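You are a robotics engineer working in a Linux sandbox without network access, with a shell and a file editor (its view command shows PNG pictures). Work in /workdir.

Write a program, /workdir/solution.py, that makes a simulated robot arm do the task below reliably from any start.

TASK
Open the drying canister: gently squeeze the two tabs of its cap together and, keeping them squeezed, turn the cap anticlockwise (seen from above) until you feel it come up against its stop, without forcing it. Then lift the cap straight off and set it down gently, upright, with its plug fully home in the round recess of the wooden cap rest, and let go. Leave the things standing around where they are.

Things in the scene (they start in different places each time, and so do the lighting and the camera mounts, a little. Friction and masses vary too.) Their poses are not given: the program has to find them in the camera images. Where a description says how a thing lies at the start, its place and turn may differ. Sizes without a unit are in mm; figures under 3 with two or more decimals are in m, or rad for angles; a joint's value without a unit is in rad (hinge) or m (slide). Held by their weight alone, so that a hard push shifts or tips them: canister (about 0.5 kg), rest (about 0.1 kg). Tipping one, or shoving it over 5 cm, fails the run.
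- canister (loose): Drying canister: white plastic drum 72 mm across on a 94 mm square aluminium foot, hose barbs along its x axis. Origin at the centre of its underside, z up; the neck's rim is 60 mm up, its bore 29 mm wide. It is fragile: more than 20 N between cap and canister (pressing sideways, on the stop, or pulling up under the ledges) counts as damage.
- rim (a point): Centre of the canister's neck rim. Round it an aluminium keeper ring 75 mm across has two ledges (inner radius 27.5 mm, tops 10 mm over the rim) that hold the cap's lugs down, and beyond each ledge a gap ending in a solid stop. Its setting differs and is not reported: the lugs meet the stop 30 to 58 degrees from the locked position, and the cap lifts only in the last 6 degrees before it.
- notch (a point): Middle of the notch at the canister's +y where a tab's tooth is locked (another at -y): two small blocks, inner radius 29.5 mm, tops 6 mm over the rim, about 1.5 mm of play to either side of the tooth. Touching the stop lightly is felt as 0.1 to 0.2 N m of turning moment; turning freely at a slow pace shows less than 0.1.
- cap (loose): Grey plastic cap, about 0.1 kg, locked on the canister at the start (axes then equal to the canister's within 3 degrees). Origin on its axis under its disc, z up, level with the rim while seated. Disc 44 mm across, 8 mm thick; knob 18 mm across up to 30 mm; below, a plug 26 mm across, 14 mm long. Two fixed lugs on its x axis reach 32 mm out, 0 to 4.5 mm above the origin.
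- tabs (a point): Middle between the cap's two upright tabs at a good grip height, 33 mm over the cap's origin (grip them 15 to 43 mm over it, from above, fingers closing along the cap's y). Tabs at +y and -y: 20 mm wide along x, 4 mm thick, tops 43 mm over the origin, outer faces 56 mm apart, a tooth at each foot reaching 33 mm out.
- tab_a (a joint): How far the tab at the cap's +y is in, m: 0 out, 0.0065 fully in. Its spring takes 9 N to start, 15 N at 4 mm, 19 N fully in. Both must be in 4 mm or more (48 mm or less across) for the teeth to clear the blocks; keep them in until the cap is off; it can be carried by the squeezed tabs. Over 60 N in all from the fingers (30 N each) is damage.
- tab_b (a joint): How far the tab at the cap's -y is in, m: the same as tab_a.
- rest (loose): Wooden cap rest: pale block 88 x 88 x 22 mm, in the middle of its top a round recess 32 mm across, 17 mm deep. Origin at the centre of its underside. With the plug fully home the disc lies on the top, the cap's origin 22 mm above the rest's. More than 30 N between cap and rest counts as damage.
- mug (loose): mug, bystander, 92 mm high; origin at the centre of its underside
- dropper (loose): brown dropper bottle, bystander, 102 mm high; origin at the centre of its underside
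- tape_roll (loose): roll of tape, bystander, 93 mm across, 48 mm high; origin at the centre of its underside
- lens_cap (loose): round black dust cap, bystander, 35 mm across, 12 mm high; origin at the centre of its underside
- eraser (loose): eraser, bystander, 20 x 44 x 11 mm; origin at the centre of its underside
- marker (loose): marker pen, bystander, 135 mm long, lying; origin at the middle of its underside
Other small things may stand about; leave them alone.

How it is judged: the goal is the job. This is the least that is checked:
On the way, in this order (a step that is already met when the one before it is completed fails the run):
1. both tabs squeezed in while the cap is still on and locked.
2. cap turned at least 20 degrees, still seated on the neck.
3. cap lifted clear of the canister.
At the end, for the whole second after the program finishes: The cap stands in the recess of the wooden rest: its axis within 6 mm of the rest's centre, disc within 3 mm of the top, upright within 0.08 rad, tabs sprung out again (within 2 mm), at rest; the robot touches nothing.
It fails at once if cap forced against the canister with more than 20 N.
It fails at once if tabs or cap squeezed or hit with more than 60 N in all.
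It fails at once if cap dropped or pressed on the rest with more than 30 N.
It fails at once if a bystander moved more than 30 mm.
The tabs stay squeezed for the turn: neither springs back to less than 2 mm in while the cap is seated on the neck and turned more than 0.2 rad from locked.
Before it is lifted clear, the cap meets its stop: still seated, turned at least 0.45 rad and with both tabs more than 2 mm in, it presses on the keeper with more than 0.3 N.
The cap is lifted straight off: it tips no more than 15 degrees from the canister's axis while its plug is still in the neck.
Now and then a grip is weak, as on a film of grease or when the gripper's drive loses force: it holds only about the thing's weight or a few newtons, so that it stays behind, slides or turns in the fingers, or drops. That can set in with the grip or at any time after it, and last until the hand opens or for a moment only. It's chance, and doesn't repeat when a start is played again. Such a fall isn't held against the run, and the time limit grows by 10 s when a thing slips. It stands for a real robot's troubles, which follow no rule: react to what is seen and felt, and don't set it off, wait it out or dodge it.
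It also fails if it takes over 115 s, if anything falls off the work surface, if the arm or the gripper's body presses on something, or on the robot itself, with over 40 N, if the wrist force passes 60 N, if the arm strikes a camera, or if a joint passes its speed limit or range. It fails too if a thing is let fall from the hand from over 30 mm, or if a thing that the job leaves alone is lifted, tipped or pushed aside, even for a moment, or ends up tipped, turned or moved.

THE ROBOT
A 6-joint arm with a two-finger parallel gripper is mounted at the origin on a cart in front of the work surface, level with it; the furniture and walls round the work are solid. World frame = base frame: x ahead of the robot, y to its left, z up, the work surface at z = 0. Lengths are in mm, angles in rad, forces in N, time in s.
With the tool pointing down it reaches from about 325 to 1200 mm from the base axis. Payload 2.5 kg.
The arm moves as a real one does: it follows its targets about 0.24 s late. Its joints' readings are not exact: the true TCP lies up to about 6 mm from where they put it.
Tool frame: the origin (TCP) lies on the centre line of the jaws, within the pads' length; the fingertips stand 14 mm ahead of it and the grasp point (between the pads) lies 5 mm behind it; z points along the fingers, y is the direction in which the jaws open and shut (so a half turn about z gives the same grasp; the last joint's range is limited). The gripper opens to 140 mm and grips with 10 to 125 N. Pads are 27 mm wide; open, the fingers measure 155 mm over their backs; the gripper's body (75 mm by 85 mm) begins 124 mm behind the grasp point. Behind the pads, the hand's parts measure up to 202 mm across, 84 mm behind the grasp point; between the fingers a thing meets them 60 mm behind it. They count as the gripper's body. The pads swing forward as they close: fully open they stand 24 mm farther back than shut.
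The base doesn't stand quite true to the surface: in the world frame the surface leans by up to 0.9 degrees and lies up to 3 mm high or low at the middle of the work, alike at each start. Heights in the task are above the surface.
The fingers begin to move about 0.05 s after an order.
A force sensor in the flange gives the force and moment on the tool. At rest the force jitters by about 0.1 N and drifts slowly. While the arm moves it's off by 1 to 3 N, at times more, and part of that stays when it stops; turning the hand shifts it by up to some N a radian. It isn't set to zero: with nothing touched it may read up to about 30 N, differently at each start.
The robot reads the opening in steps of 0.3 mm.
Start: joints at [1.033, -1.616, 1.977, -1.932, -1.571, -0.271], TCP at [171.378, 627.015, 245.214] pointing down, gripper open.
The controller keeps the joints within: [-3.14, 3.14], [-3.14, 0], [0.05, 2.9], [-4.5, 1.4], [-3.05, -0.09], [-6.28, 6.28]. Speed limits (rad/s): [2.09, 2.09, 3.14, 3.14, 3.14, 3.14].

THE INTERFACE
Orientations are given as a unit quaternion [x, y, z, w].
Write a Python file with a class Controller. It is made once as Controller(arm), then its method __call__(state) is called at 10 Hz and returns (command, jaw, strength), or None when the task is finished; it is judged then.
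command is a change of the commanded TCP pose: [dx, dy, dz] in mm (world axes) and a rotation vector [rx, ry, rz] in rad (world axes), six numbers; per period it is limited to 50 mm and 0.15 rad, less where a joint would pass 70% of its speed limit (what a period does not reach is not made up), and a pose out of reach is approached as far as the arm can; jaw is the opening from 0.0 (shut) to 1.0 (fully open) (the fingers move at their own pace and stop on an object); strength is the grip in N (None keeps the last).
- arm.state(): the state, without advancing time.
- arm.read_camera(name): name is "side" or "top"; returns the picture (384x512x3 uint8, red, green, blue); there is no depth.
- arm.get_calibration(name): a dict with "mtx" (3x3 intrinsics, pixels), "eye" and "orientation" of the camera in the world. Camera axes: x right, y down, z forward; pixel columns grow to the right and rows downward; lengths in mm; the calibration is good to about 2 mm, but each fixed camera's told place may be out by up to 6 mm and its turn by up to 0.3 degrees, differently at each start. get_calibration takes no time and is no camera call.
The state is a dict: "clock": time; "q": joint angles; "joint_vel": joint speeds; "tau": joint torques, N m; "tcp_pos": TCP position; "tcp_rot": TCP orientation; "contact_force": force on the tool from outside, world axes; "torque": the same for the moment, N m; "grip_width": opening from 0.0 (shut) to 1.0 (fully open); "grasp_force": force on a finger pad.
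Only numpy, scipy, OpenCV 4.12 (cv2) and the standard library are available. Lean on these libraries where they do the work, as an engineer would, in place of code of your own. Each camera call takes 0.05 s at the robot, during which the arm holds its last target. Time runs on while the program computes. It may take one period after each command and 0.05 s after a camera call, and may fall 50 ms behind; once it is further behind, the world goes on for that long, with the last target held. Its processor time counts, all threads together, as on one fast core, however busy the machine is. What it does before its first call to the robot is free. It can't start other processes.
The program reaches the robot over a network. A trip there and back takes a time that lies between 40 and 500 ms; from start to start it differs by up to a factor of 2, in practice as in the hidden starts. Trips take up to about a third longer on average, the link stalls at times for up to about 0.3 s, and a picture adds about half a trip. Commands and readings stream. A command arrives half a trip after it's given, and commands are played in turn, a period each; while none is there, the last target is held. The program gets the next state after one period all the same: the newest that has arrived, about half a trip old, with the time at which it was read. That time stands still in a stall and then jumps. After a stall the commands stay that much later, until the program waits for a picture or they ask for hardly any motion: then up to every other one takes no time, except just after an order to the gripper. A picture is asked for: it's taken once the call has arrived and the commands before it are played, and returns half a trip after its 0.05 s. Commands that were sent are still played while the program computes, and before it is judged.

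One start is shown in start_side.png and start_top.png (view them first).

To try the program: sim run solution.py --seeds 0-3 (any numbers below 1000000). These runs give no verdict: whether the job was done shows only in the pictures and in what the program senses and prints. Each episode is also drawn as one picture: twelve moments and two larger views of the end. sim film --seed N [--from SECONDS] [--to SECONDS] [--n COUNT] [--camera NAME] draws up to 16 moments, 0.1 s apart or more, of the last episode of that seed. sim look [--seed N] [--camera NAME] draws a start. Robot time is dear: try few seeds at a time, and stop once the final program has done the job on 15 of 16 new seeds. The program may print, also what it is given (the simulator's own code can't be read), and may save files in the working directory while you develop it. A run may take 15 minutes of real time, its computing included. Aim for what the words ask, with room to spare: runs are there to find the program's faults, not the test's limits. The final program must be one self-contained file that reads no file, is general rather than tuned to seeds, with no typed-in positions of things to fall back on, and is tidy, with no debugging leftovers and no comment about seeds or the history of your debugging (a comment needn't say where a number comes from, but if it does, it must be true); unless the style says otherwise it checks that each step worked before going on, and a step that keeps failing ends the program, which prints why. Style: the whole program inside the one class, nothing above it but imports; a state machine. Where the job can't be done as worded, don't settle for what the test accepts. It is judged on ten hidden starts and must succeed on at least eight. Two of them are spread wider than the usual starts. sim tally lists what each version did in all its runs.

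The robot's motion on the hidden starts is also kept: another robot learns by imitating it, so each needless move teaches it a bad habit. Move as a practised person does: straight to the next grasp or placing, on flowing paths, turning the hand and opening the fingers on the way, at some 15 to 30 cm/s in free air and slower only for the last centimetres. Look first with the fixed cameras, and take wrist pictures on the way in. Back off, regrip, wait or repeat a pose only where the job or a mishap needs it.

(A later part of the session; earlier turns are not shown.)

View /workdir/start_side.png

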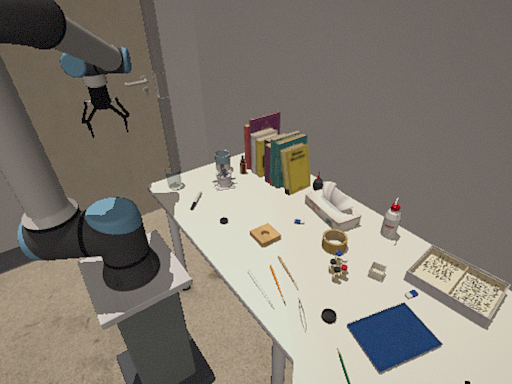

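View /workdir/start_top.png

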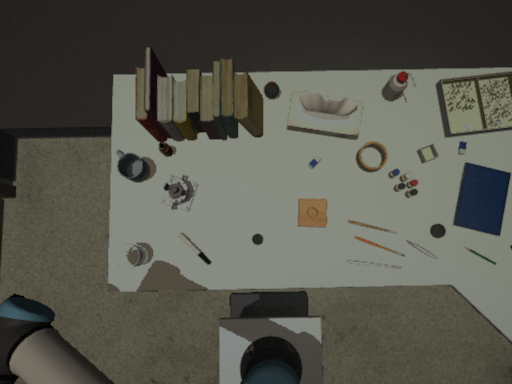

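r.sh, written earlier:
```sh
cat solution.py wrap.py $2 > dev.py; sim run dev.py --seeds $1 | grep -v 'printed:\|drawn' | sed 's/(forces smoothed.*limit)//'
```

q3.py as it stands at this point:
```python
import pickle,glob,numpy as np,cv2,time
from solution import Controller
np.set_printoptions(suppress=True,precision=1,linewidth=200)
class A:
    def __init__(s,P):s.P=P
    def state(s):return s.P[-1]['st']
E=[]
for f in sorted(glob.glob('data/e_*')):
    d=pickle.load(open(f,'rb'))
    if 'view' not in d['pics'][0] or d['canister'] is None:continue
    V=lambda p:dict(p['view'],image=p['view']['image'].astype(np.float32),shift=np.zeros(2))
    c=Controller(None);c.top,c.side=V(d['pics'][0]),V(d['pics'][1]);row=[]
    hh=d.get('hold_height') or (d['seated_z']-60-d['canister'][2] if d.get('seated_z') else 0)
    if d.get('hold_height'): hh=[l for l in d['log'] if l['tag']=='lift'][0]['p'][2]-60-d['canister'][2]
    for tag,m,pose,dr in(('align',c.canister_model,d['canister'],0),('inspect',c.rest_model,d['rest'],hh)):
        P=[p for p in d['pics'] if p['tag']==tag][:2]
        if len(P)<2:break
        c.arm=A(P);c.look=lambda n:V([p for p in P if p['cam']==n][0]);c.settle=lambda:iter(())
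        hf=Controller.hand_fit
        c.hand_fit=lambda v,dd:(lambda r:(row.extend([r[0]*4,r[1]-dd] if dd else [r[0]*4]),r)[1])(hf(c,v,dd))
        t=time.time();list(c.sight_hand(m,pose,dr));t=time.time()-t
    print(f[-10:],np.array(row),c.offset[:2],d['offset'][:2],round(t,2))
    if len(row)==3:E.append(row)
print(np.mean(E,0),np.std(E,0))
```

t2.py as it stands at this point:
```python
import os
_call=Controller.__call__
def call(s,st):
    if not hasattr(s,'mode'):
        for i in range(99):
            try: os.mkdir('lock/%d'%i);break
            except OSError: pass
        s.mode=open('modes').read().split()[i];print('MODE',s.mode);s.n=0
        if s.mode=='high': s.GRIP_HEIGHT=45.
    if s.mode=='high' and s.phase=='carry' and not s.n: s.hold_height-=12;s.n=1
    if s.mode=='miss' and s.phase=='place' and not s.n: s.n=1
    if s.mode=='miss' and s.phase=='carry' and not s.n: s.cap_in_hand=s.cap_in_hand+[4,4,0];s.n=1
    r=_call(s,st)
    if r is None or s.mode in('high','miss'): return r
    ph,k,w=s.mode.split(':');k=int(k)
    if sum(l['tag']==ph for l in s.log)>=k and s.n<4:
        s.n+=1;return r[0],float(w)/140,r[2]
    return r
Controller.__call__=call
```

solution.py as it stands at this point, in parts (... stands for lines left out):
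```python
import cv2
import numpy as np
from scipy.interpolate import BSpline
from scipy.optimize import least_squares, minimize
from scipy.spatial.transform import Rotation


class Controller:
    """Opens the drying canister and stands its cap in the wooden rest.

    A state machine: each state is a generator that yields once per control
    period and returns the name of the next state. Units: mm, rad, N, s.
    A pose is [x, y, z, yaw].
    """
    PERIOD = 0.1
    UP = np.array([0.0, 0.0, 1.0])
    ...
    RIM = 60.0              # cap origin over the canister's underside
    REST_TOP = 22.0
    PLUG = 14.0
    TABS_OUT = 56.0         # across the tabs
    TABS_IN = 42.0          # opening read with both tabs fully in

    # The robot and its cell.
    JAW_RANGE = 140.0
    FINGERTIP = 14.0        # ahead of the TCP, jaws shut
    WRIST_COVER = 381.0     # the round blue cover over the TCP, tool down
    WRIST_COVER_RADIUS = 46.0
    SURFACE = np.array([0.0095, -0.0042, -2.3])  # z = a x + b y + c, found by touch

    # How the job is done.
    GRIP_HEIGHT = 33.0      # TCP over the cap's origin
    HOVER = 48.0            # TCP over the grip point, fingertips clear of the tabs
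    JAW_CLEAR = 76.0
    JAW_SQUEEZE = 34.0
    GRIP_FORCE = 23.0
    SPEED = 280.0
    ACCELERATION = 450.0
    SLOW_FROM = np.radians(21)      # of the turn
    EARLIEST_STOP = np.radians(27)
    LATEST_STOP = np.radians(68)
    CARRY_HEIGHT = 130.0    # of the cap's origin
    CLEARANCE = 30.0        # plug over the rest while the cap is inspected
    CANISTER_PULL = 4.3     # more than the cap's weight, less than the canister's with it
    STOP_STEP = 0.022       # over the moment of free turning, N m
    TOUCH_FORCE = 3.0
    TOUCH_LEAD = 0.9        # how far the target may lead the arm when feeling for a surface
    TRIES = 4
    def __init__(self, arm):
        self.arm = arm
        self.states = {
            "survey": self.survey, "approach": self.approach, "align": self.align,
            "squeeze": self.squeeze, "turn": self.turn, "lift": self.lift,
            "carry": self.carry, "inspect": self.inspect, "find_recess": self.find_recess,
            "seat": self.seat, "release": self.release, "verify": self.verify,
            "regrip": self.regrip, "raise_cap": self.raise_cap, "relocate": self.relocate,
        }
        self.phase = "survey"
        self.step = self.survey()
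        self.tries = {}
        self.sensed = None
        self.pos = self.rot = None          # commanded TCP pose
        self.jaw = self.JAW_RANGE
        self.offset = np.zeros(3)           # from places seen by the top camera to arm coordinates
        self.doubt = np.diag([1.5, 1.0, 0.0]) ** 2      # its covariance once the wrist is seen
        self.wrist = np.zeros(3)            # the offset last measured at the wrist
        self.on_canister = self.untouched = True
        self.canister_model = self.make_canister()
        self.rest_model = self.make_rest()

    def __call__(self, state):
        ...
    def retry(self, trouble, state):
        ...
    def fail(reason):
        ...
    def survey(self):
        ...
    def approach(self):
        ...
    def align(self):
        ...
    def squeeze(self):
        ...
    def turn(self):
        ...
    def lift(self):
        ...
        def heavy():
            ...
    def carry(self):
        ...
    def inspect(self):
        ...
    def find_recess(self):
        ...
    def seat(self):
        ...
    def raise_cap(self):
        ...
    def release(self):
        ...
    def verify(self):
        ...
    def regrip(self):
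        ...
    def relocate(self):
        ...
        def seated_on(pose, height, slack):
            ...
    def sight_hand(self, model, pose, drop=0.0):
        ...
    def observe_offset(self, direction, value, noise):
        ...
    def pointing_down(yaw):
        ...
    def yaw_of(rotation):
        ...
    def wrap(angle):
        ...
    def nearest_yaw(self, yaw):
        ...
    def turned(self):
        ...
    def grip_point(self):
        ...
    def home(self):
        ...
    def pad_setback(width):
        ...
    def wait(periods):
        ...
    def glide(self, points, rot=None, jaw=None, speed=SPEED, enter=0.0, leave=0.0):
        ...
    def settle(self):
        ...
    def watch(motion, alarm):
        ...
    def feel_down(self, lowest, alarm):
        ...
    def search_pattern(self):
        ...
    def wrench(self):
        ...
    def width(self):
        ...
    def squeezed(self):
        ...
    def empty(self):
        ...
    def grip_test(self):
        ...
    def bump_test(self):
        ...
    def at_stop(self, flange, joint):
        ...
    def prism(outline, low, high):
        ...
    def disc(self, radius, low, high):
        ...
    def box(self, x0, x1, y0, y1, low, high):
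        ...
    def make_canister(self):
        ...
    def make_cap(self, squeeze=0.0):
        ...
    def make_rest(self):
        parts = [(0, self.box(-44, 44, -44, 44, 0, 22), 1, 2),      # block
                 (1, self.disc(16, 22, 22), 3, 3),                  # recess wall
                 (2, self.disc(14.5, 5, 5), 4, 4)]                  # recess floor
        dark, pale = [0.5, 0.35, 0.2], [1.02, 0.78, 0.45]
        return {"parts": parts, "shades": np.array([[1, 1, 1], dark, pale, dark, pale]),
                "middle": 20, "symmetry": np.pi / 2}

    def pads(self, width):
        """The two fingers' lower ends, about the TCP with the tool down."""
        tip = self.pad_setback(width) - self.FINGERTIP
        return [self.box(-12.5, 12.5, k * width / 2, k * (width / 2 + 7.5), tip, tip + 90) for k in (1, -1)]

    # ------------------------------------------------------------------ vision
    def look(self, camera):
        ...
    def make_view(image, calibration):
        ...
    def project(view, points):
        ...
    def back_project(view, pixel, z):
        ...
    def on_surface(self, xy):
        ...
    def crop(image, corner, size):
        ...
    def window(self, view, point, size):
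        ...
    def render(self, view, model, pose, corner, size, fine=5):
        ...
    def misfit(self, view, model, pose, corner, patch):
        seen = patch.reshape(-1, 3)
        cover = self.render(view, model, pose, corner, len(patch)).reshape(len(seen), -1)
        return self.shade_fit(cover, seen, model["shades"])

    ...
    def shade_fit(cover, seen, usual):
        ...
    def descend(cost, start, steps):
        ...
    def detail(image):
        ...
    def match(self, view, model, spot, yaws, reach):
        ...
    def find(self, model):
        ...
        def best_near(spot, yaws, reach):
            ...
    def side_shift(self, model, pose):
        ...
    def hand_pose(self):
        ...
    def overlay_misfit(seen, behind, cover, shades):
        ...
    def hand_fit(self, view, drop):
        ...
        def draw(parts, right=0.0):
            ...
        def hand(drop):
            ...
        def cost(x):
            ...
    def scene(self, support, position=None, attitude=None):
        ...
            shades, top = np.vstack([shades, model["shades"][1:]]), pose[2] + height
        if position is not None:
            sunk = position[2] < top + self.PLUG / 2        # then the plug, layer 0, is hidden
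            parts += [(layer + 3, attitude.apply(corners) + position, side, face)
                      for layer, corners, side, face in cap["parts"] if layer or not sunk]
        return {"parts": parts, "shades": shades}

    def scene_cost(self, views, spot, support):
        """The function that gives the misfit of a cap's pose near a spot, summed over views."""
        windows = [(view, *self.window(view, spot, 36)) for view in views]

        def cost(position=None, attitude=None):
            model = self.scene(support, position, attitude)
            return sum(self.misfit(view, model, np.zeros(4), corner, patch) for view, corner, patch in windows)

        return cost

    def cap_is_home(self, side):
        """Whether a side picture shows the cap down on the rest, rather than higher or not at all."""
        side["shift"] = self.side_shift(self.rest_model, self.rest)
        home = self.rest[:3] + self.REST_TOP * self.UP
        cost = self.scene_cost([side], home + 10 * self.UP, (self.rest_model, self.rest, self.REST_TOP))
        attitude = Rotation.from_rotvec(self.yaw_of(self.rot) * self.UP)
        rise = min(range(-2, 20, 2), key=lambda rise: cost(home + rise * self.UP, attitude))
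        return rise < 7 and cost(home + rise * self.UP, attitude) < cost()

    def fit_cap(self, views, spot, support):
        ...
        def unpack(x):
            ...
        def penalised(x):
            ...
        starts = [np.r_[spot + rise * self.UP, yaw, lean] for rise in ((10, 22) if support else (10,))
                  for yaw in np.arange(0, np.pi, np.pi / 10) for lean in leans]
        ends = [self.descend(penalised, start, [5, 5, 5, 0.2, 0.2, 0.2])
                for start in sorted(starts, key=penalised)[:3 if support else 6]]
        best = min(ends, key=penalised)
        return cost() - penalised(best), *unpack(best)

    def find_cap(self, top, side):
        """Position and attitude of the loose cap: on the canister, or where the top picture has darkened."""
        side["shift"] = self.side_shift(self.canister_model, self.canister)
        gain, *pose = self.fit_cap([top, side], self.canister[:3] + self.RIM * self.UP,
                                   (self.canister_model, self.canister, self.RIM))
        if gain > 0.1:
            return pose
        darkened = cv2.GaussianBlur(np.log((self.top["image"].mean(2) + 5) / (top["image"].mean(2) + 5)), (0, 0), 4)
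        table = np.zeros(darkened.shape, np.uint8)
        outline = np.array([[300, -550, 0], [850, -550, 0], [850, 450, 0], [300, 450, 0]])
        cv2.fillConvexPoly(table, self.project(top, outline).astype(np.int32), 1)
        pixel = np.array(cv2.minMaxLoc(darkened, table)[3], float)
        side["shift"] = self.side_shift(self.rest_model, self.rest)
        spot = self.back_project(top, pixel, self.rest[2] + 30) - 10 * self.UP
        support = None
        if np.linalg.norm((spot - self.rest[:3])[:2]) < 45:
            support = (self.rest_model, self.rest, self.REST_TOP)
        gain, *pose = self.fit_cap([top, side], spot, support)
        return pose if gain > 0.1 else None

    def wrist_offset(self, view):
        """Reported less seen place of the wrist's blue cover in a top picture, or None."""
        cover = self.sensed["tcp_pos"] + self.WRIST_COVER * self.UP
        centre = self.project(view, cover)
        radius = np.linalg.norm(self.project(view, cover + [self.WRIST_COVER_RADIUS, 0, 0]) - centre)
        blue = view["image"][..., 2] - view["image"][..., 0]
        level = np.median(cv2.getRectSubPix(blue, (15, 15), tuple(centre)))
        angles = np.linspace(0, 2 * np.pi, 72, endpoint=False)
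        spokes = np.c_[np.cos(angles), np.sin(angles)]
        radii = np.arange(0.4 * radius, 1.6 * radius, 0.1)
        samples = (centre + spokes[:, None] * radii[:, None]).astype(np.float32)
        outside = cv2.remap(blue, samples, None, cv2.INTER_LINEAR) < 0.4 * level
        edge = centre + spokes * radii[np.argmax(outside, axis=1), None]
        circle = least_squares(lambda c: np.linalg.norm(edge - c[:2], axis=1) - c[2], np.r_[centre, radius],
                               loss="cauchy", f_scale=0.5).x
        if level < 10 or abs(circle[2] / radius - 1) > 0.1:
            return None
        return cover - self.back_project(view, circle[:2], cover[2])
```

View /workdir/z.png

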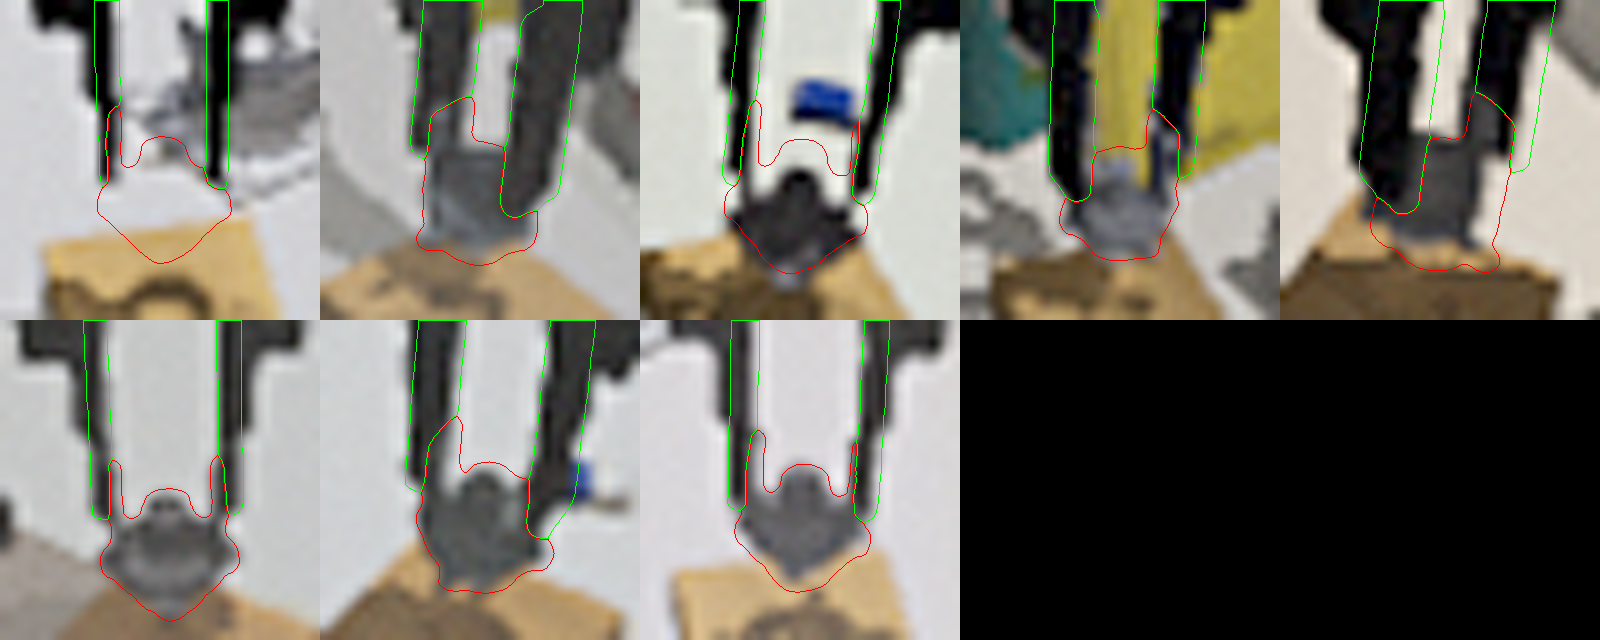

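```bash
cd /workdir; python3 - <<'E'
s=open('solution.py').read()
def rep(a,b):
    global s
    assert s.count(a)==1,(a,s.count(a)); s=s.replace(a,b)
rep('''        return self.shade_fit(cover, seen, model["shades"])
''','''        feature = model.get("feature", np.asarray)
        return self.shade_fit(cover, feature(seen), feature(model["shades"]))
''')
rep('''                "middle": 20, "symmetry": np.pi / 2}''','''                "middle": 20, "symmetry": np.pi / 2, "feature": self.warmth}

    @staticmethod
    def warmth(colours):
        """Red less blue, in linear light: high on wood, nil on the table and on its shadows."""
        return K * colours ** G @ [[1], [0], [-1]] if K else colours''')
rep("class Controller:","import os\nK,G=map(float,os.environ.get('P','.4,2.2').split(','))\nclass Controller:")
rep("np.diag([1.5, 1.0, 0.0])","np.diag([1.7, 1.5, 0.0])")
open('solution.py','w').write(s)
q=open('q3.py').read()
q=q.replace("    for tag,m,pose,dr","    if sum(l['tag']=='squeeze' for l in d['log'])>32 or f[-10:-4] in('621880','664851','222865'):continue\n    if 'cap_in_hand' not in d: continue\n    c.rest=d['rest']=c.find(c.rest_model)\n    for tag,m,pose,dr")
open('q3.py','w').write(q)
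E
cat > q8.py <<'E'
import pickle,glob,numpy as np
from solution import Controller
np.set_printoptions(suppress=True,precision=1,linewidth=200)
O=pickle.load(open('cal.pkl','rb'));O[3]['true'][1]=O[3]['p'][1]-11.11;E=[]
for j,f in enumerate(sorted(glob.glob('data/p_*'))):
    d=pickle.load(open(f,'rb'));c=Controller(None);V=lambda i,n:c.make_view(d['pics'][i][n],d['cal'][n])
    c.top,c.side=V(0,'top'),V(0,'side');can,rest=c.find(c.canister_model),c.find(c.rest_model);r=[]
    for k,p in((0,can),(1,rest)):
        c.sensed=d['pics'][1+k]['st'];r.append((O[2*j+k]['true']-p[:3]-c.wrist_offset(V(1+k,'top')))[:2])
    E.append(r[1]-r[0])
print(*E)
E
export OMP_NUM_THREADS=1; echo 0,1 .4,2.2 .2,2.2 .5,1 | tr ' ' '\n' | xargs -P4 -I{} sh -c 'echo {} $(P={} python3 q3.py | grep "664551\|^\[") $(P={} python3 q8.py)'
```

```text
.4,2.2 664551.pkl [-2.2 -2.3 -5.5] [ 2.7 -3.4] [1.5 0.4] 0.1 [-0.4 -0.8 -0.5] [1.3 1.4 1.7] [-1.9 -3.1] [ 3.8 -2. ] [-0.2 -1.2] [-0.4 -0.6] [ 1.3 -2.8] [-1.1 -1.6] [-1.6 0.4]
.5,1 664551.pkl [-2.2 -3.4 -5.9] [ 3.1 -4. ] [1.5 0.4] 0.1 [-0.4 -1.6 -0.8] [1.3 1.5 1.6] [-1.2 -3. ] [ 4.6 -2.5] [ 0.5 -1.6] [-0.3 -1.3] [ 1.7 -2.8] [ 0.1 -1.7] [-1. -0.4]
.2,2.2 664551.pkl [-2.2 -2.3 -5.5] [ 2.7 -3.4] [1.5 0.4] 0.1 [-0.4 -0.9 -0.5] [1.3 1.4 1.7] [-1.9 -3.1] [ 3.9 -1.9] [-0.1 -1.2] [-0.3 -0.7] [ 1.2 -2.8] [-0.9 -1.8] [-1.6 0.4]
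0,1 664551.pkl [-2.2 -3.5 -5.5] [ 3.2 -4. ] [1.5 0.4] 0.1 [-0.4 -1.1 0.3] [1.3 1.6 2. ] [-1.8 -2.1] [ 4.7 -3. ] [-0.4 -1. ] [-0.9 -1. ] [ 1.4 -2.3] [ 1.1 -0.9] [-1.9 -0.4]
```

```bash
cd /workdir; python3 - <<'E'
import re
s=open('solution.py').read()
s=re.sub(r"import os\nK,G.*\n","",s).replace("K * colours ** G @ [[1], [0], [-1]] if K else colours","0.4 * colours ** 2.2 @ [[1], [0], [-1]]")
open('solution.py','w').write(s)
E
cat > q9.py <<'E'
import pickle,glob,numpy as np
from scipy.spatial.transform import Rotation as R
from solution import Controller
np.set_printoptions(suppress=True,precision=2,linewidth=200)
V=lambda p:dict(p['view'],image=p['view']['image'].astype(np.float32),shift=np.zeros(2))
rows=[];seen=set()
def add(kind,run,st,eye,dirn,val):
    p=st['tcp_pos'];sl=(p-eye)[:2]/(eye[2]-p[2]-381);q=st['q'][0];rows.append((kind,run,dirn[:2]@sl,dirn[:2]@[np.cos(q),np.sin(q)],dirn[:2]@[-np.sin(q),np.cos(q)],val))
for f in sorted(glob.glob('data/e_*'))[::-1]:
    d=pickle.load(open(f,'rb'))
    if 'cap_in_hand' not in d or d['canister'] is None:continue
    c=Controller(None);c.top,c.side=V(d['pics'][0]),V(d['pics'][1]);k=round(c.top['eye'].sum(),2)
    if k in seen:continue
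    seen.add(k);L=d['log'];run=len(seen);can=d['canister'];rest=c.find(c.rest_model)
    hh=[l for l in L if l['tag']=='lift'][0]['p'][2]-60-can[2]
    for tag,m,pose,dr in(('align',c.canister_model,can,0),('inspect',c.rest_model,rest,hh)):
        P=[p for p in d['pics'] if p['tag']==tag][:2]
        if len(P)<2 or (dr and (P[1]['st']['grip_width']*140<39 or sum(l['tag']=='squeeze' for l in L)>36 or f[-10:-4]=='621880')):continue
        c.sensed=st=P[1]['st'];w=c.wrist_offset(V(P[0]));side=V(P[1])
        sl=c.project(side,pose[:3]+np.eye(3))-c.project(side,pose[:3]);side['shift']=c.side_shift(m,pose)-w@sl
        r,drop=c.hand_fit(side,dr);n=np.linalg.norm(sl[:2,0]);add(1 if not dr else 2,run,st,c.top['eye'],sl[:,0]/n,-r/n)
        if dr: n=np.linalg.norm(sl[:2,1]);add(3,run,st,c.top['eye'],sl[:,1]/n,(drop-dr)*sl[2,1]/n)
        else:
            S=[l for l in L if l['tag']=='squeeze'];i0=[i for i,l in enumerate(S) if l['jaw']<61.01][0];ac=R.from_quat(S[i0]['tcp_rot']).apply([0,1,0])
            for i in range(i0+1,len(S)):
                push=np.cross([0,0,1],S[i]['torque']-S[i0]['torque'])@ac;wd=S[i]['grip_width']*140
                if abs(push)>.06 or wd<56:
                    aside=np.sign(push)*max(0,((wd+S[i-1]['grip_width']*140)/2-56)/2);add(0,run,st,c.top['eye'],ac,ac@(S[i]['tcp_pos']-can[:3]-w)+aside);break
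O=pickle.load(open('cal.pkl','rb'));O[3]['true'][1]=O[3]['p'][1]-11.11
for j,f in enumerate(sorted(glob.glob('data/p_*'))):
    d=pickle.load(open(f,'rb'));c=Controller(None);W=lambda i,n:c.make_view(d['pics'][i][n],d['cal'][n]);c.top,c.side=W(0,'top'),W(0,'side')
    for k,p in((0,c.find(c.canister_model)),(1,c.find(c.rest_model))):
        c.sensed=st=d['pics'][1+k]['st'];r=O[2*j+k]['true']-p[:3]-c.wrist_offset(W(1+k,'top'))
        for a in(0,1):add(4+k,100+j,st,c.top['eye'],np.eye(3)[a],r[a])
np.save('rows.npy',rows)
E
OMP_NUM_THREADS=1 python3 q9.py; python3 - <<'E'
import numpy as np
np.set_printoptions(suppress=True,precision=2,linewidth=200)
R=np.load('rows.npy');K=R[:,0]
for name,m,ex in(('all',K>=0,(1,2,3)),('touch',(K==0)|(K>3),()),('nov',K!=3,()),('nov',K!=3,(1,2))):
    A=np.c_[(R[:,2:5],*[K==k for k in ex])][m];b=R[m,5];x=np.linalg.lstsq(A,b,rcond=None)[0];r=b-A@x
    print(name,x,np.sqrt(np.diag(np.linalg.inv(A.T@A)))*r.std(),[(k,int((K[m]==k).sum()),round(b[K[m]==k].mean(),1).item(),round(r[K[m]==k].mean(),1).item(),round(r[K[m]==k].std(),1).item()) for k in range(6) if (K[m]==k).any()])
E
```

```text
all [ 8.85 -2.09 -1.44  0.42  0.47 -2.42] [3.37 1.15 0.63 0.82 0.92 0.89] [(0, 33, -0.0, 0.0, 1.6), (1, 33, 0.5, -0.0, 1.6), (2, 20, 1.1, -0.0, 1.1), (3, 20, -1.0, 0.0, 6.5), (4, 14, -0.1, -0.1, 1.4), (5, 14, -0.9, 0.1, 1.2)]
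touch [ 8.65 -2.02 -1.44] [2.38 0.74 0.4 ] [(0, 33, -0.0, -0.0, 1.6), (4, 14, -0.1, -0.1, 1.4), (5, 14, -0.9, 0.1, 1.2)]
nov [ 9.58 -1.95 -1.61] [1.7  0.49 0.32] [(0, 33, -0.0, 0.0, 1.6), (1, 33, 0.5, 0.1, 1.6), (2, 20, 1.1, 0.1, 1.1), (4, 14, -0.1, -0.2, 1.5), (5, 14, -0.9, 0.2, 1.1)]
nov [ 9.73 -2.29 -1.56  0.42  0.4 ] [1.78 0.6  0.33 0.42 0.48] [(0, 33, -0.0, 0.1, 1.6), (1, 33, 0.5, -0.0, 1.6), (2, 20, 1.1, -0.0, 1.1), (4, 14, -0.1, -0.1, 1.4), (5, 14, -0.9, 0.2, 1.1)]
```

```bash
cd /workdir; python3 - <<'E'
s=open('solution.py').read()
def rep(a,b):
    global s
    assert s.count(a)==1,(a,s.count(a)); s=s.replace(a,b)
rep("    WRIST_COVER = 381.0     # the round blue cover over the TCP, tool down\n","    WRIST_COVER = (-2.0, -1.5, 390.5)   # TCP to the wrist's blue cover: tool down, first joint at 0\n")
rep('cover = self.sensed["tcp_pos"] + self.WRIST_COVER * self.UP','cover = self.sensed["tcp_pos"] + Rotation.from_rotvec(self.sensed["q"][0] * self.UP).apply(self.WRIST_COVER)')
open('solution.py','w').write(s)
E
sed -i "s/\[4,4,0\]/[6,4,0]/; s/s.phase=='place'/s.phase=='zz'/" t2.py
echo "find_recess:4:57 turn:22:57 miss seat:3:57 inspect:3:57 miss" > modes; rm -rf lock; mkdir lock; sh r.sh 32,33,38-41 t2.py
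```

```text
seed 32: ran (70.49 s, 7.04 s of it while the program computed)
  peaks : {'wrist_N': 4.96, 'joint_speed': 0.3}
    MODE find_recess:4:57
    find_recess: the cap moved in the fingers; going to raise_cap
    inspect: the cap slipped out; going to relocate
      fit gain 0.20 [518. 287.  84.] tilt 9 yaw 99 can [511. 279.   1.] rest [518.  -3.   3.]
    squeeze: the tabs did not go in; going to relocate
      fit gain 0.20 [513. 287.  86.] tilt 13 yaw 105 can [511. 279.   1.] rest [518.  -3.   3.]
    squeeze: the tabs did not go in; going to relocate
      fit gain 0.20 [515. 286.  87.] tilt 9 yaw 105 can [511. 279.   1.] rest [518.  -3.   3.]
    squeeze: the tabs did not go in; going to relocate
      fit gain 0.21 [515. 288.  90.] tilt 7 yaw 103 can [511. 279.   1.] rest [518.  -3.   3.]
    Giving up: the tabs did not go in, 4 times
    data/e_1799225116484.pkl approach 0.0 | align 4.3 | ([  2.9 -12.3] miss 0.4) | squeeze 4.7 | ([  2.4 -13.3] miss 1.2) | turn 8.1 | lift 13.8 | carry 15.6 | inspect 17.2 | (slid 3.9) | ([  0.8 -14.6] miss 1.3) | find_recess 17.7 | raise_cap 19.1 | inspect 19.4 | (slid -4.8) | ([  1.  -14.2] miss -0.1) | relocate 19.8 | approach 24.6 | squeeze 29.7 | relocate 33.4 | approach 36.5 | squeeze 41.8 | relocate 45.5 | approach 48.6 | squeeze 53.5 | relocate 57.2 | approach 60.3 | squeeze 65.3 | failed 69.0
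    list index out of range
seed 33: ran (28.17 s, 1.43 s of it while the program computed)
  peaks : {'wrist_N': 7.77, 'joint_speed': 0.24}
    MODE turn:22:57
    turn: the grip gave way; going to regrip
    data/e_1799225052770.pkl approach 0.0 | align 4.5 | ([ 1.8 -3.9] miss -1.3) | squeeze 4.9 | ([ 1.7 -4.2] miss 0.4) | turn 8.1 | regrip 10.5 | squeeze 11.1 | turn 13.1 | lift 14.5 | carry 16.2 | inspect 18.2 | (slid 0.0) | ([ 0.4 -5.1] miss 1.7) | find_recess 18.6 | seat 22.6 | release 25.0 | verify 26.2 | done 26.5
      can [592. 202.] yaw -18 turned 33.0 Fz -1.0..4.0 M med -0.016 min -0.058 | touch dz -0.73 Fplace 9.8 lat 0.03
      width 40.9..42.9 g 17.7..23.0 sink 0.05
seed 38: ran (27.52 s, 1.45 s of it while the program computed)
  peaks : {'wrist_N': 5.27, 'joint_speed': 0.25}
    MODE seat:3:57
    data/e_1799225050150.pkl approach 0.0 | align 4.6 | ([-0.7 -7.7] miss -0.6) | squeeze 5.0 | ([-0.1 -5.9] miss -2.1) | turn 8.3 | lift 14.9 | carry 16.6 | inspect 18.3 | (slid -1.2) | ([-1.1 -6.3] miss 0.6) | find_recess 18.9 | seat 23.6 | release 24.1 | verify 25.3 | done 25.7
      can [562. 203.] yaw 6 turned 52.3 Fz -1.9..5.3 M med 0.381 min -0.010 | touch dz 9.52 Fplace 2.1 lat 0.08
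      width 41.3..41.3 g 22.4..23.1 sink -0.10
seed 39: ran (36.59 s, 1.48 s of it while the program computed)
  peaks : {'wrist_N': 9.73, 'joint_speed': 0.25}
    MODE miss
    find_recess: the plug met the top of the rest; trying beside
    find_recess: the plug met the top of the rest; trying beside
    find_recess: the plug met the top of the rest; trying beside
    data/e_1799225060861.pkl approach 0.0 | align 4.5 | ([ 2.3 -2.1] miss -1.2) | squeeze 4.9 | ([ 3.3 -0.1] miss -2.5) | turn 8.4 | lift 12.1 | carry 13.8 | inspect 16.1 | (slid 2.1) | ([-0.8 -1.8] miss -0.1) | find_recess 16.7 | seat 30.1 | release 33.1 | verify 34.3 | done 34.7
      can [487. 240.] yaw -15 turned 34.9 Fz -0.3..5.0 M med 0.042 min -0.024 | touch dz -0.94 Fplace 10.7 lat 1.36
      width 40.9..41.3 g 22.3..25.1 sink -0.13
seed 40: ran (30.74 s, 4.42 s of it while the program computed)
  peaks : {'wrist_N': 5.04, 'joint_speed': 0.3}
    MODE inspect:3:57
    find_recess: the cap moved in the fingers; going to raise_cap
    inspect: the cap slipped out; going to relocate
      fit gain 0.02 [515.  97.  59.] tilt 1 yaw 14 can [517.  98.   2.] rest [ 606. -171.    4.]
      fit gain 0.35 [ 608. -169.   25.] tilt 4 yaw -168 can [517.  98.   2.] rest [ 606. -171.    4.]
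    data/e_1799225098355.pkl approach 0.0 | align 4.9 | ([10.4  1.9] miss 0.7) | squeeze 5.3 | ([10.3  1.6] miss 0.4) | turn 8.7 | lift 14.3 | carry 16.1 | inspect 17.8 | (slid -2.4) | ([ 8.7 -0.8] miss -2.8) | find_recess 18.2 | raise_cap 19.5 | inspect 19.6 | (slid -0.3) | ([ 8.8 -0.6] miss -1.0) | relocate 20.1 | done 25.7
    list index out of range
seed 41: ran (86.86 s, 8.29 s of it while the program computed)
  peaks : {'wrist_N': 8.36, 'joint_speed': 0.3}
    MODE miss
    find_recess: the plug met the top of the rest; trying beside
    verify: the cap is not seen in the recess; going to relocate
      fit gain 0.15 [602. 174.  74.] tilt 5 yaw 15 can [624. 148.   3.] rest [524. -69.   3.]
    squeeze: the tabs did not go in; going to relocate
      fit gain 0.15 [602. 175.  78.] tilt 7 yaw 10 can [624. 148.   3.] rest [524. -69.   3.]
    squeeze: the tabs did not go in; going to relocate
      fit gain 0.15 [604. 171.  75.] tilt 13 yaw 7 can [624. 148.   3.] rest [524. -69.   3.]
    squeeze: the tabs did not go in; going to relocate
      fit gain 0.15 [600. 174.  75.] tilt 6 yaw 13 can [624. 148.   3.] rest [524. -69.   3.]
    Giving up: the tabs did not go in, 4 times
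    data/e_1799225172877.pkl approach 0.0 | align 5.2 | ([ 7.9 -4.9] miss 1.0) | squeeze 5.8 | ([ 7.9 -4.6] miss -0.4) | turn 9.4 | lift 14.1 | carry 15.8 | inspect 17.4 | (slid -0.2) | ([ 6.4 -5.3] miss 0.6) | find_recess 17.9 | seat 25.9 | release 28.7 | verify 29.9 | relocate 30.3 | approach 35.0 | squeeze 41.1 | relocate 44.8 | approach 48.5 | squeeze 54.5 | relocate 58.2 | approach 61.9 | squeeze 68.0 | relocate 71.7 | approach 75.4 | squeeze 81.6 | failed 85.3
      can [624. 148.] yaw 18 turned -4.9 Fz -1.0..5.5 M med -0.052 min -0.130 | touch dz -0.50 Fplace 9.0 lat 1.25
      width 40.9..41.3 g 22.4..24.6 sink -0.02
6 run
```

```bash
cd /workdir; cat > q10.py <<'E'
import pickle,glob,numpy as np,cv2
from solution import Controller
V=lambda p:dict(p['view'],image=p['view']['image'].astype(np.float32),shift=np.zeros(2));out=[]
for f in sorted(glob.glob('data/e_*'))[-14:]:
    d=pickle.load(open(f,'rb'));c=Controller(None);c.top,c.side=V(d['pics'][0]),V(d['pics'][1]);c.canister,c.rest=d['canister'],d['rest']
    P=[p for p in d['pics'] if p['tag']=='relocate'][:2]
    if not P: continue
    t=V(P[0]);dk=cv2.GaussianBlur(np.log((c.top['image'].mean(2)+5)/(t['image'].mean(2)+5)),(0,0),4);u=c.project(t,c.canister[:3]+[0,0,65]).round().astype(int)
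    m=np.zeros(dk.shape,np.uint8);m[120:285,120:430]=1;cv2.circle(m,u.tolist(),16,0,-1);r=cv2.minMaxLoc(dk,m);print(f,round(r[1],2),r[3],'neck',dk[u[1],u[0]].round(2))
    Q=[p for p in d['pics'] if p['tag']=='verify'];s=V(Q[0] if Q else P[1]);w=c.project(s,c.rest[:3]+[0,0,30]).astype(int)
    out.append(np.hstack([cv2.resize(t['image'][130:270,150:380],None,fx=2.5,fy=2.5),cv2.resize(c.crop(s['image'],w-25,50),(350,350),interpolation=cv2.INTER_CUBIC)])[...,::-1])
if len(out)%2: out.append(out[0]*0)
cv2.imwrite('z.png',np.vstack([np.hstack(out[i:i+2]) for i in range(0,len(out),2)]))
E
python3 q10.py
```

View /workdir/z.png

```text
data/e_1799224236114.pkl 1.92 (157, 239) neck -0.55
data/e_1799224649873.pkl 0.75 (273, 179) neck -0.56
data/e_1799224686854.pkl 0.59 (277, 191) neck -0.44
data/e_1799224711319.pkl 0.02 (223, 210) neck -0.01
data/e_1799225098355.pkl 0.17 (321, 177) neck -0.38
data/e_1799225116484.pkl 0.17 (265, 206) neck -0.4
data/e_1799225172877.pkl 0.15 (289, 210) neck -0.44
[ WARN:0@0.586] global loadsave.cpp:1063 imwrite_ Unsupported depth image for selected encoder is fallbacked to CV_8U.
```

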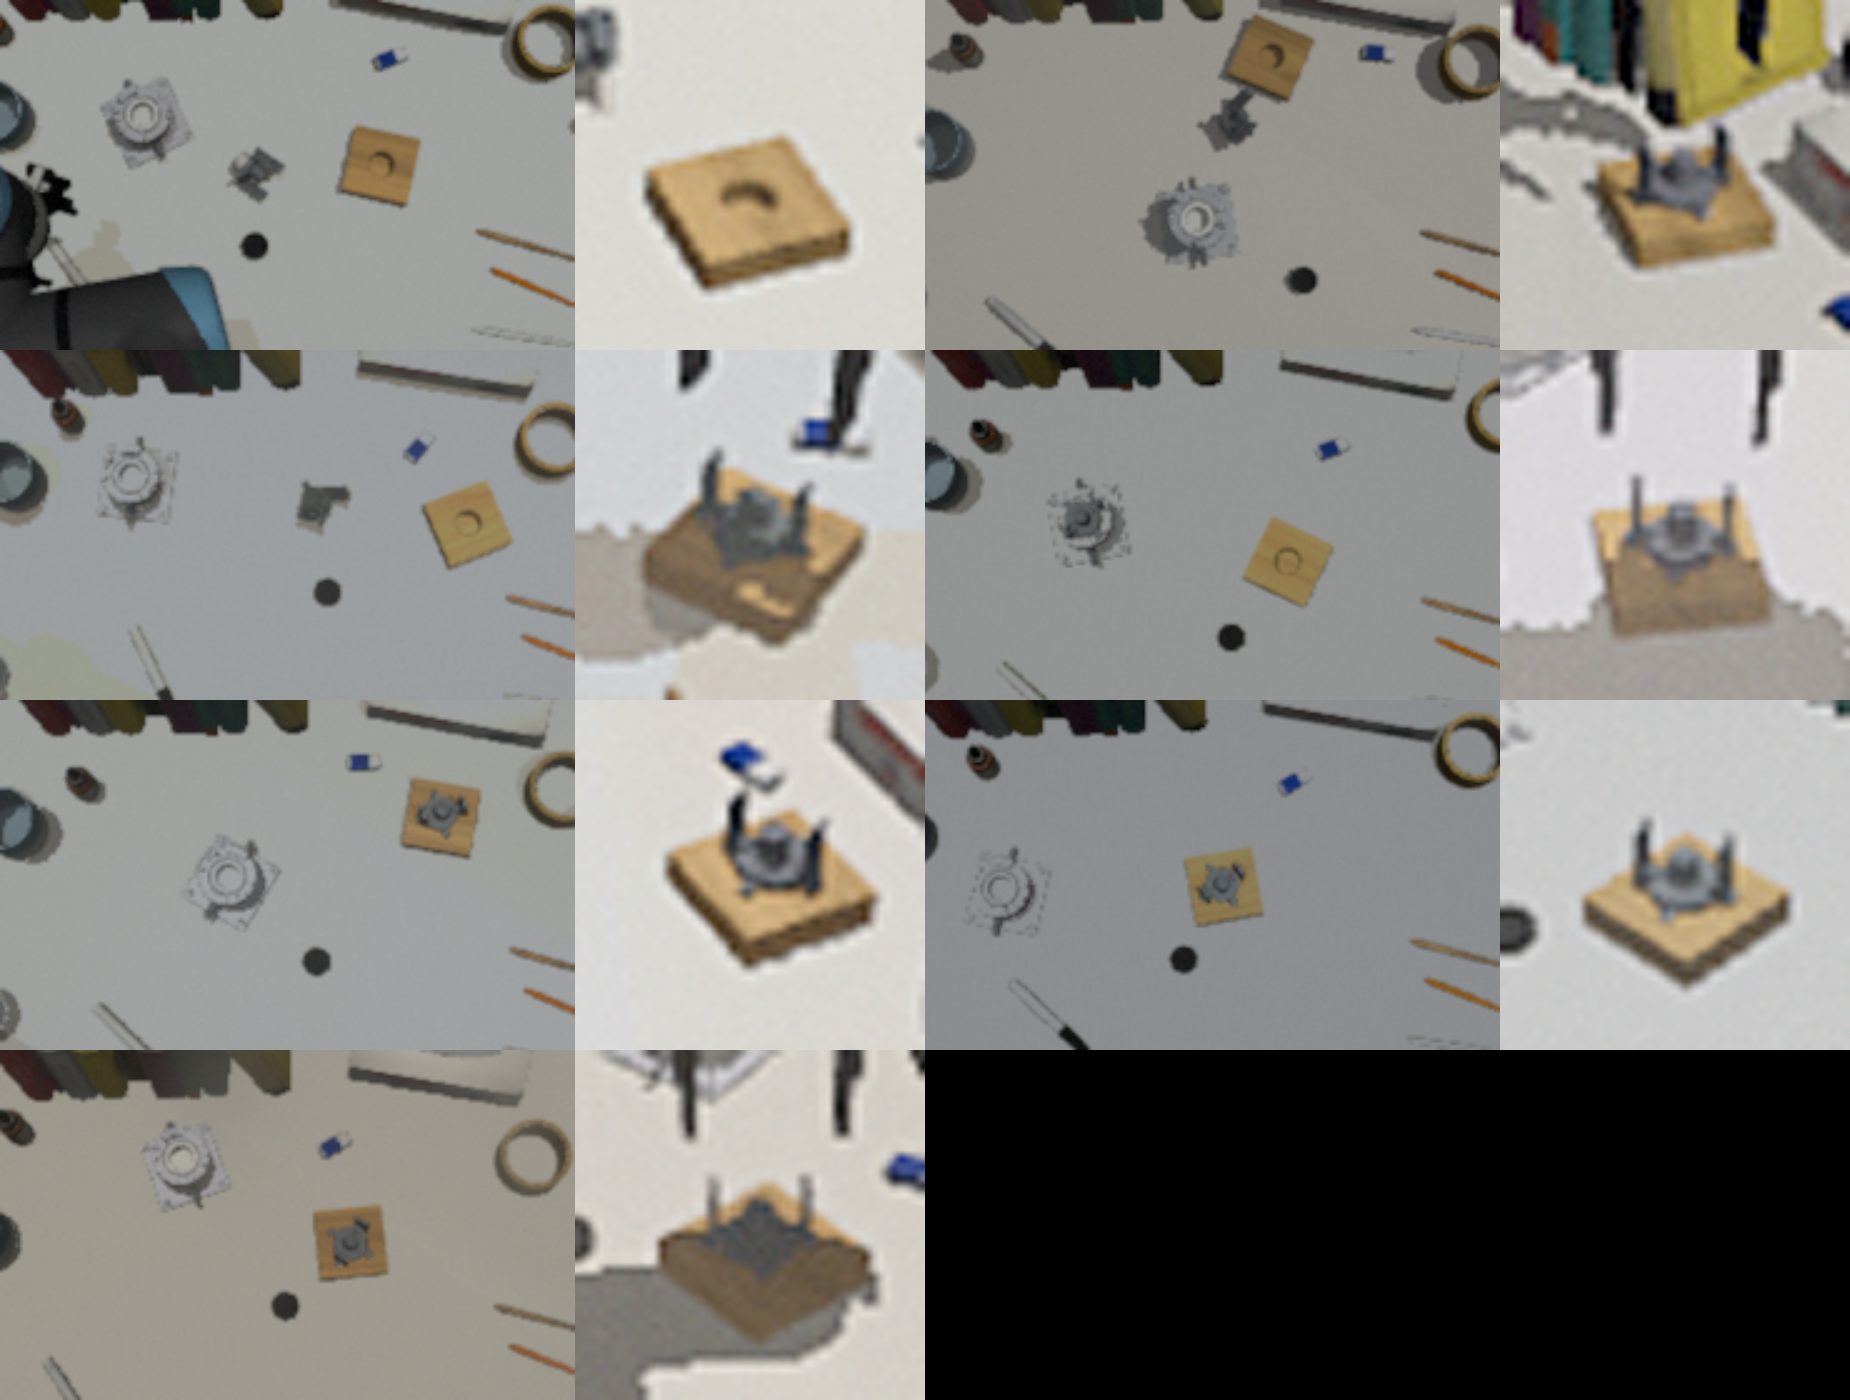

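```bash
cd /workdir; python3 - <<'E'
s=open('solution.py').read()
def rep(a,b):
    global s
    assert s.count(a)==1,(a,s.count(a)); s=s.replace(a,b)
a=s.index("    def find_cap");b=s.index("    def wrist_offset")
s=s[:a]+'''    def find_cap(self, top, side):
        """Position and attitude of the loose cap, sought where the top picture has changed since the survey."""
        darkened = cv2.GaussianBlur(np.log((self.top["image"] + 5) / (top["image"] + 5)), (0, 0), 4)
        support = (self.canister_model, self.canister, self.RIM)
        spot = self.canister[:3] + self.RIM * self.UP
        neck = np.round(self.project(top, spot)).astype(int)
        if darkened[neck[1], neck[0]].mean() < -0.25:       # the white neck is bare
            table = np.zeros(darkened.shape[:2], np.uint8)
            outline = np.array([[300, -550, 0], [850, -550, 0], [850, 450, 0], [300, 450, 0]])
            cv2.fillConvexPoly(table, self.project(top, outline).astype(np.int32), 1)
            pixel = np.array(cv2.minMaxLoc(darkened.max(2), table)[3], float)
            spot = self.back_project(top, pixel, self.rest[2] + 30) - 10 * self.UP
            on_rest = np.linalg.norm((spot - self.rest[:3])[:2]) < 45
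            support = (self.rest_model, self.rest, self.REST_TOP) if on_rest else None
        side["shift"] = self.side_shift(*(support or (self.rest_model, self.rest))[:2])
        gain, *pose = self.fit_cap([top, side], spot, support)
        return pose if gain > 0.08 else None

'''+s[b:]
rep("def scene_cost(self, views, spot, support):","def scene_cost(self, views, spot, support, feature=np.asarray):")
rep("model = self.scene(support, position, attitude)","model = dict(self.scene(support, position, attitude), feature=feature)")
rep("(self.rest_model, self.rest, self.REST_TOP))\n        attitude","(self.rest_model, self.rest, self.REST_TOP), self.hue)\n        attitude")
rep('''    def pads(self''','''    @staticmethod
    def hue(colours):
        """Red less blue as a share of both: the same on wood in light and in shadow, nil on the cap."""
        return (colours[:, :1] - colours[:, 2:]) / (colours[:, :1] + colours[:, 2:] + 0.1)

    def pads(self''')
rep("        return rise < 7 and","        self.dbg=(rise,cost(),cost(home,attitude))\n        return rise < 7 and")
open('solution.py','w').write(s)
E
cat > q11.py <<'E'
import pickle,glob,numpy as np
from solution import Controller
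np.set_printoptions(suppress=True,precision=1)
V=lambda p:dict(p['view'],image=p['view']['image'].astype(np.float32),shift=np.zeros(2))
for f in sorted(glob.glob('data/e_*')):
    d=pickle.load(open(f,'rb'))
    if 'cap_yaw' not in d or d['canister'] is None:continue
    c=Controller(None);c.top,c.side=V(d['pics'][0]),V(d['pics'][1]);c.canister,c.rest=d['canister'],d['rest']
    P=[p for p in d['pics'] if p['tag']=='verify']
    if P:
        c.rot=c.pointing_down([l for l in d['log'] if l['tag']=='release'][0]['a']);print(c.cap_is_home(V(P[0])),c.dbg[0],'%.2f'%(c.dbg[1]-c.dbg[2]),end='  ');print('empty:',c.cap_is_home(V(d['pics'][1])),end=' | ')
    P=[p for p in d['pics'] if p['tag']=='relocate'][:2]
    if P and f>'data/e_17992246':
        r=c.find_cap(*map(V,P));print('\n',f,r and (r[0],r[1].apply([0,0,1])),c.canister[:3],c.rest[:3])
E
OMP_NUM_THREADS=1 python3 q11.py
```

```text
True 2 0.07  empty: False | True 2 0.10  empty: False | True 6 0.09  empty: False | True 2 0.08  empty: False | True 6 0.08  empty: False | True 4 0.12  empty: False | True 2 0.07  empty: False | True 2 0.08  empty: False | True 0 0.09  empty: False | True 6 0.09  empty: False | True 6 0.08  empty: False | True 4 0.11  empty: False | True 6 0.09  empty: False | True 4 0.14  empty: False | True 2 0.12  empty: False | True 6 0.10  empty: False | True 2 0.14  empty: False | True 4 0.08  empty: False | True 4 0.06  empty: False | True 2 0.09  empty: False | 
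 data/e_1799224649873.pkl (array([574.6,  -4.8,  22.2]), array([ 0.5, -0.6,  0.7])) [449.   34.6   1.8] [669.6 -56.3   4.3]
True 0 0.09  empty: False | True 4 0.09  empty: False | True 4 0.08  empty: False | 
 data/e_1799224686854.pkl (array([563.2,  -9.1,  22.1]), array([-0.1, -0.6,  0.8])) [594.3 223.8   2.4] [ 536.8 -208.4    3.7]
True 4 0.06  empty: False | 
 data/e_1799224711319.pkl (array([541.7, 183.4,  63.9]), array([-0.,  0.,  1.])) [542.4 182.8   2.1] [497.2 -77.8   2.8]
True 4 0.05  empty: False | True 2 0.11  empty: False | True 2 0.08  empty: False | 
 data/e_1799225098355.pkl (array([ 609.3, -168.4,   26.1]), array([-0., -0.,  1.])) [516.7  98.1   2.2] [ 606.5 -170.9    4.2]

 data/e_1799225116484.pkl (array([519.4,   1.7,  24.6]), array([-0., -0.,  1.])) [510.9 279.2   1.4] [518.1  -3.1   2.6]
True 0 0.03  empty: False | 
 data/e_1799225172877.pkl (array([519.9, -67.3,  26.1]), array([-0., -0.,  1.])) [623.9 148.5   3. ] [524.2 -68.5   3. ]
```

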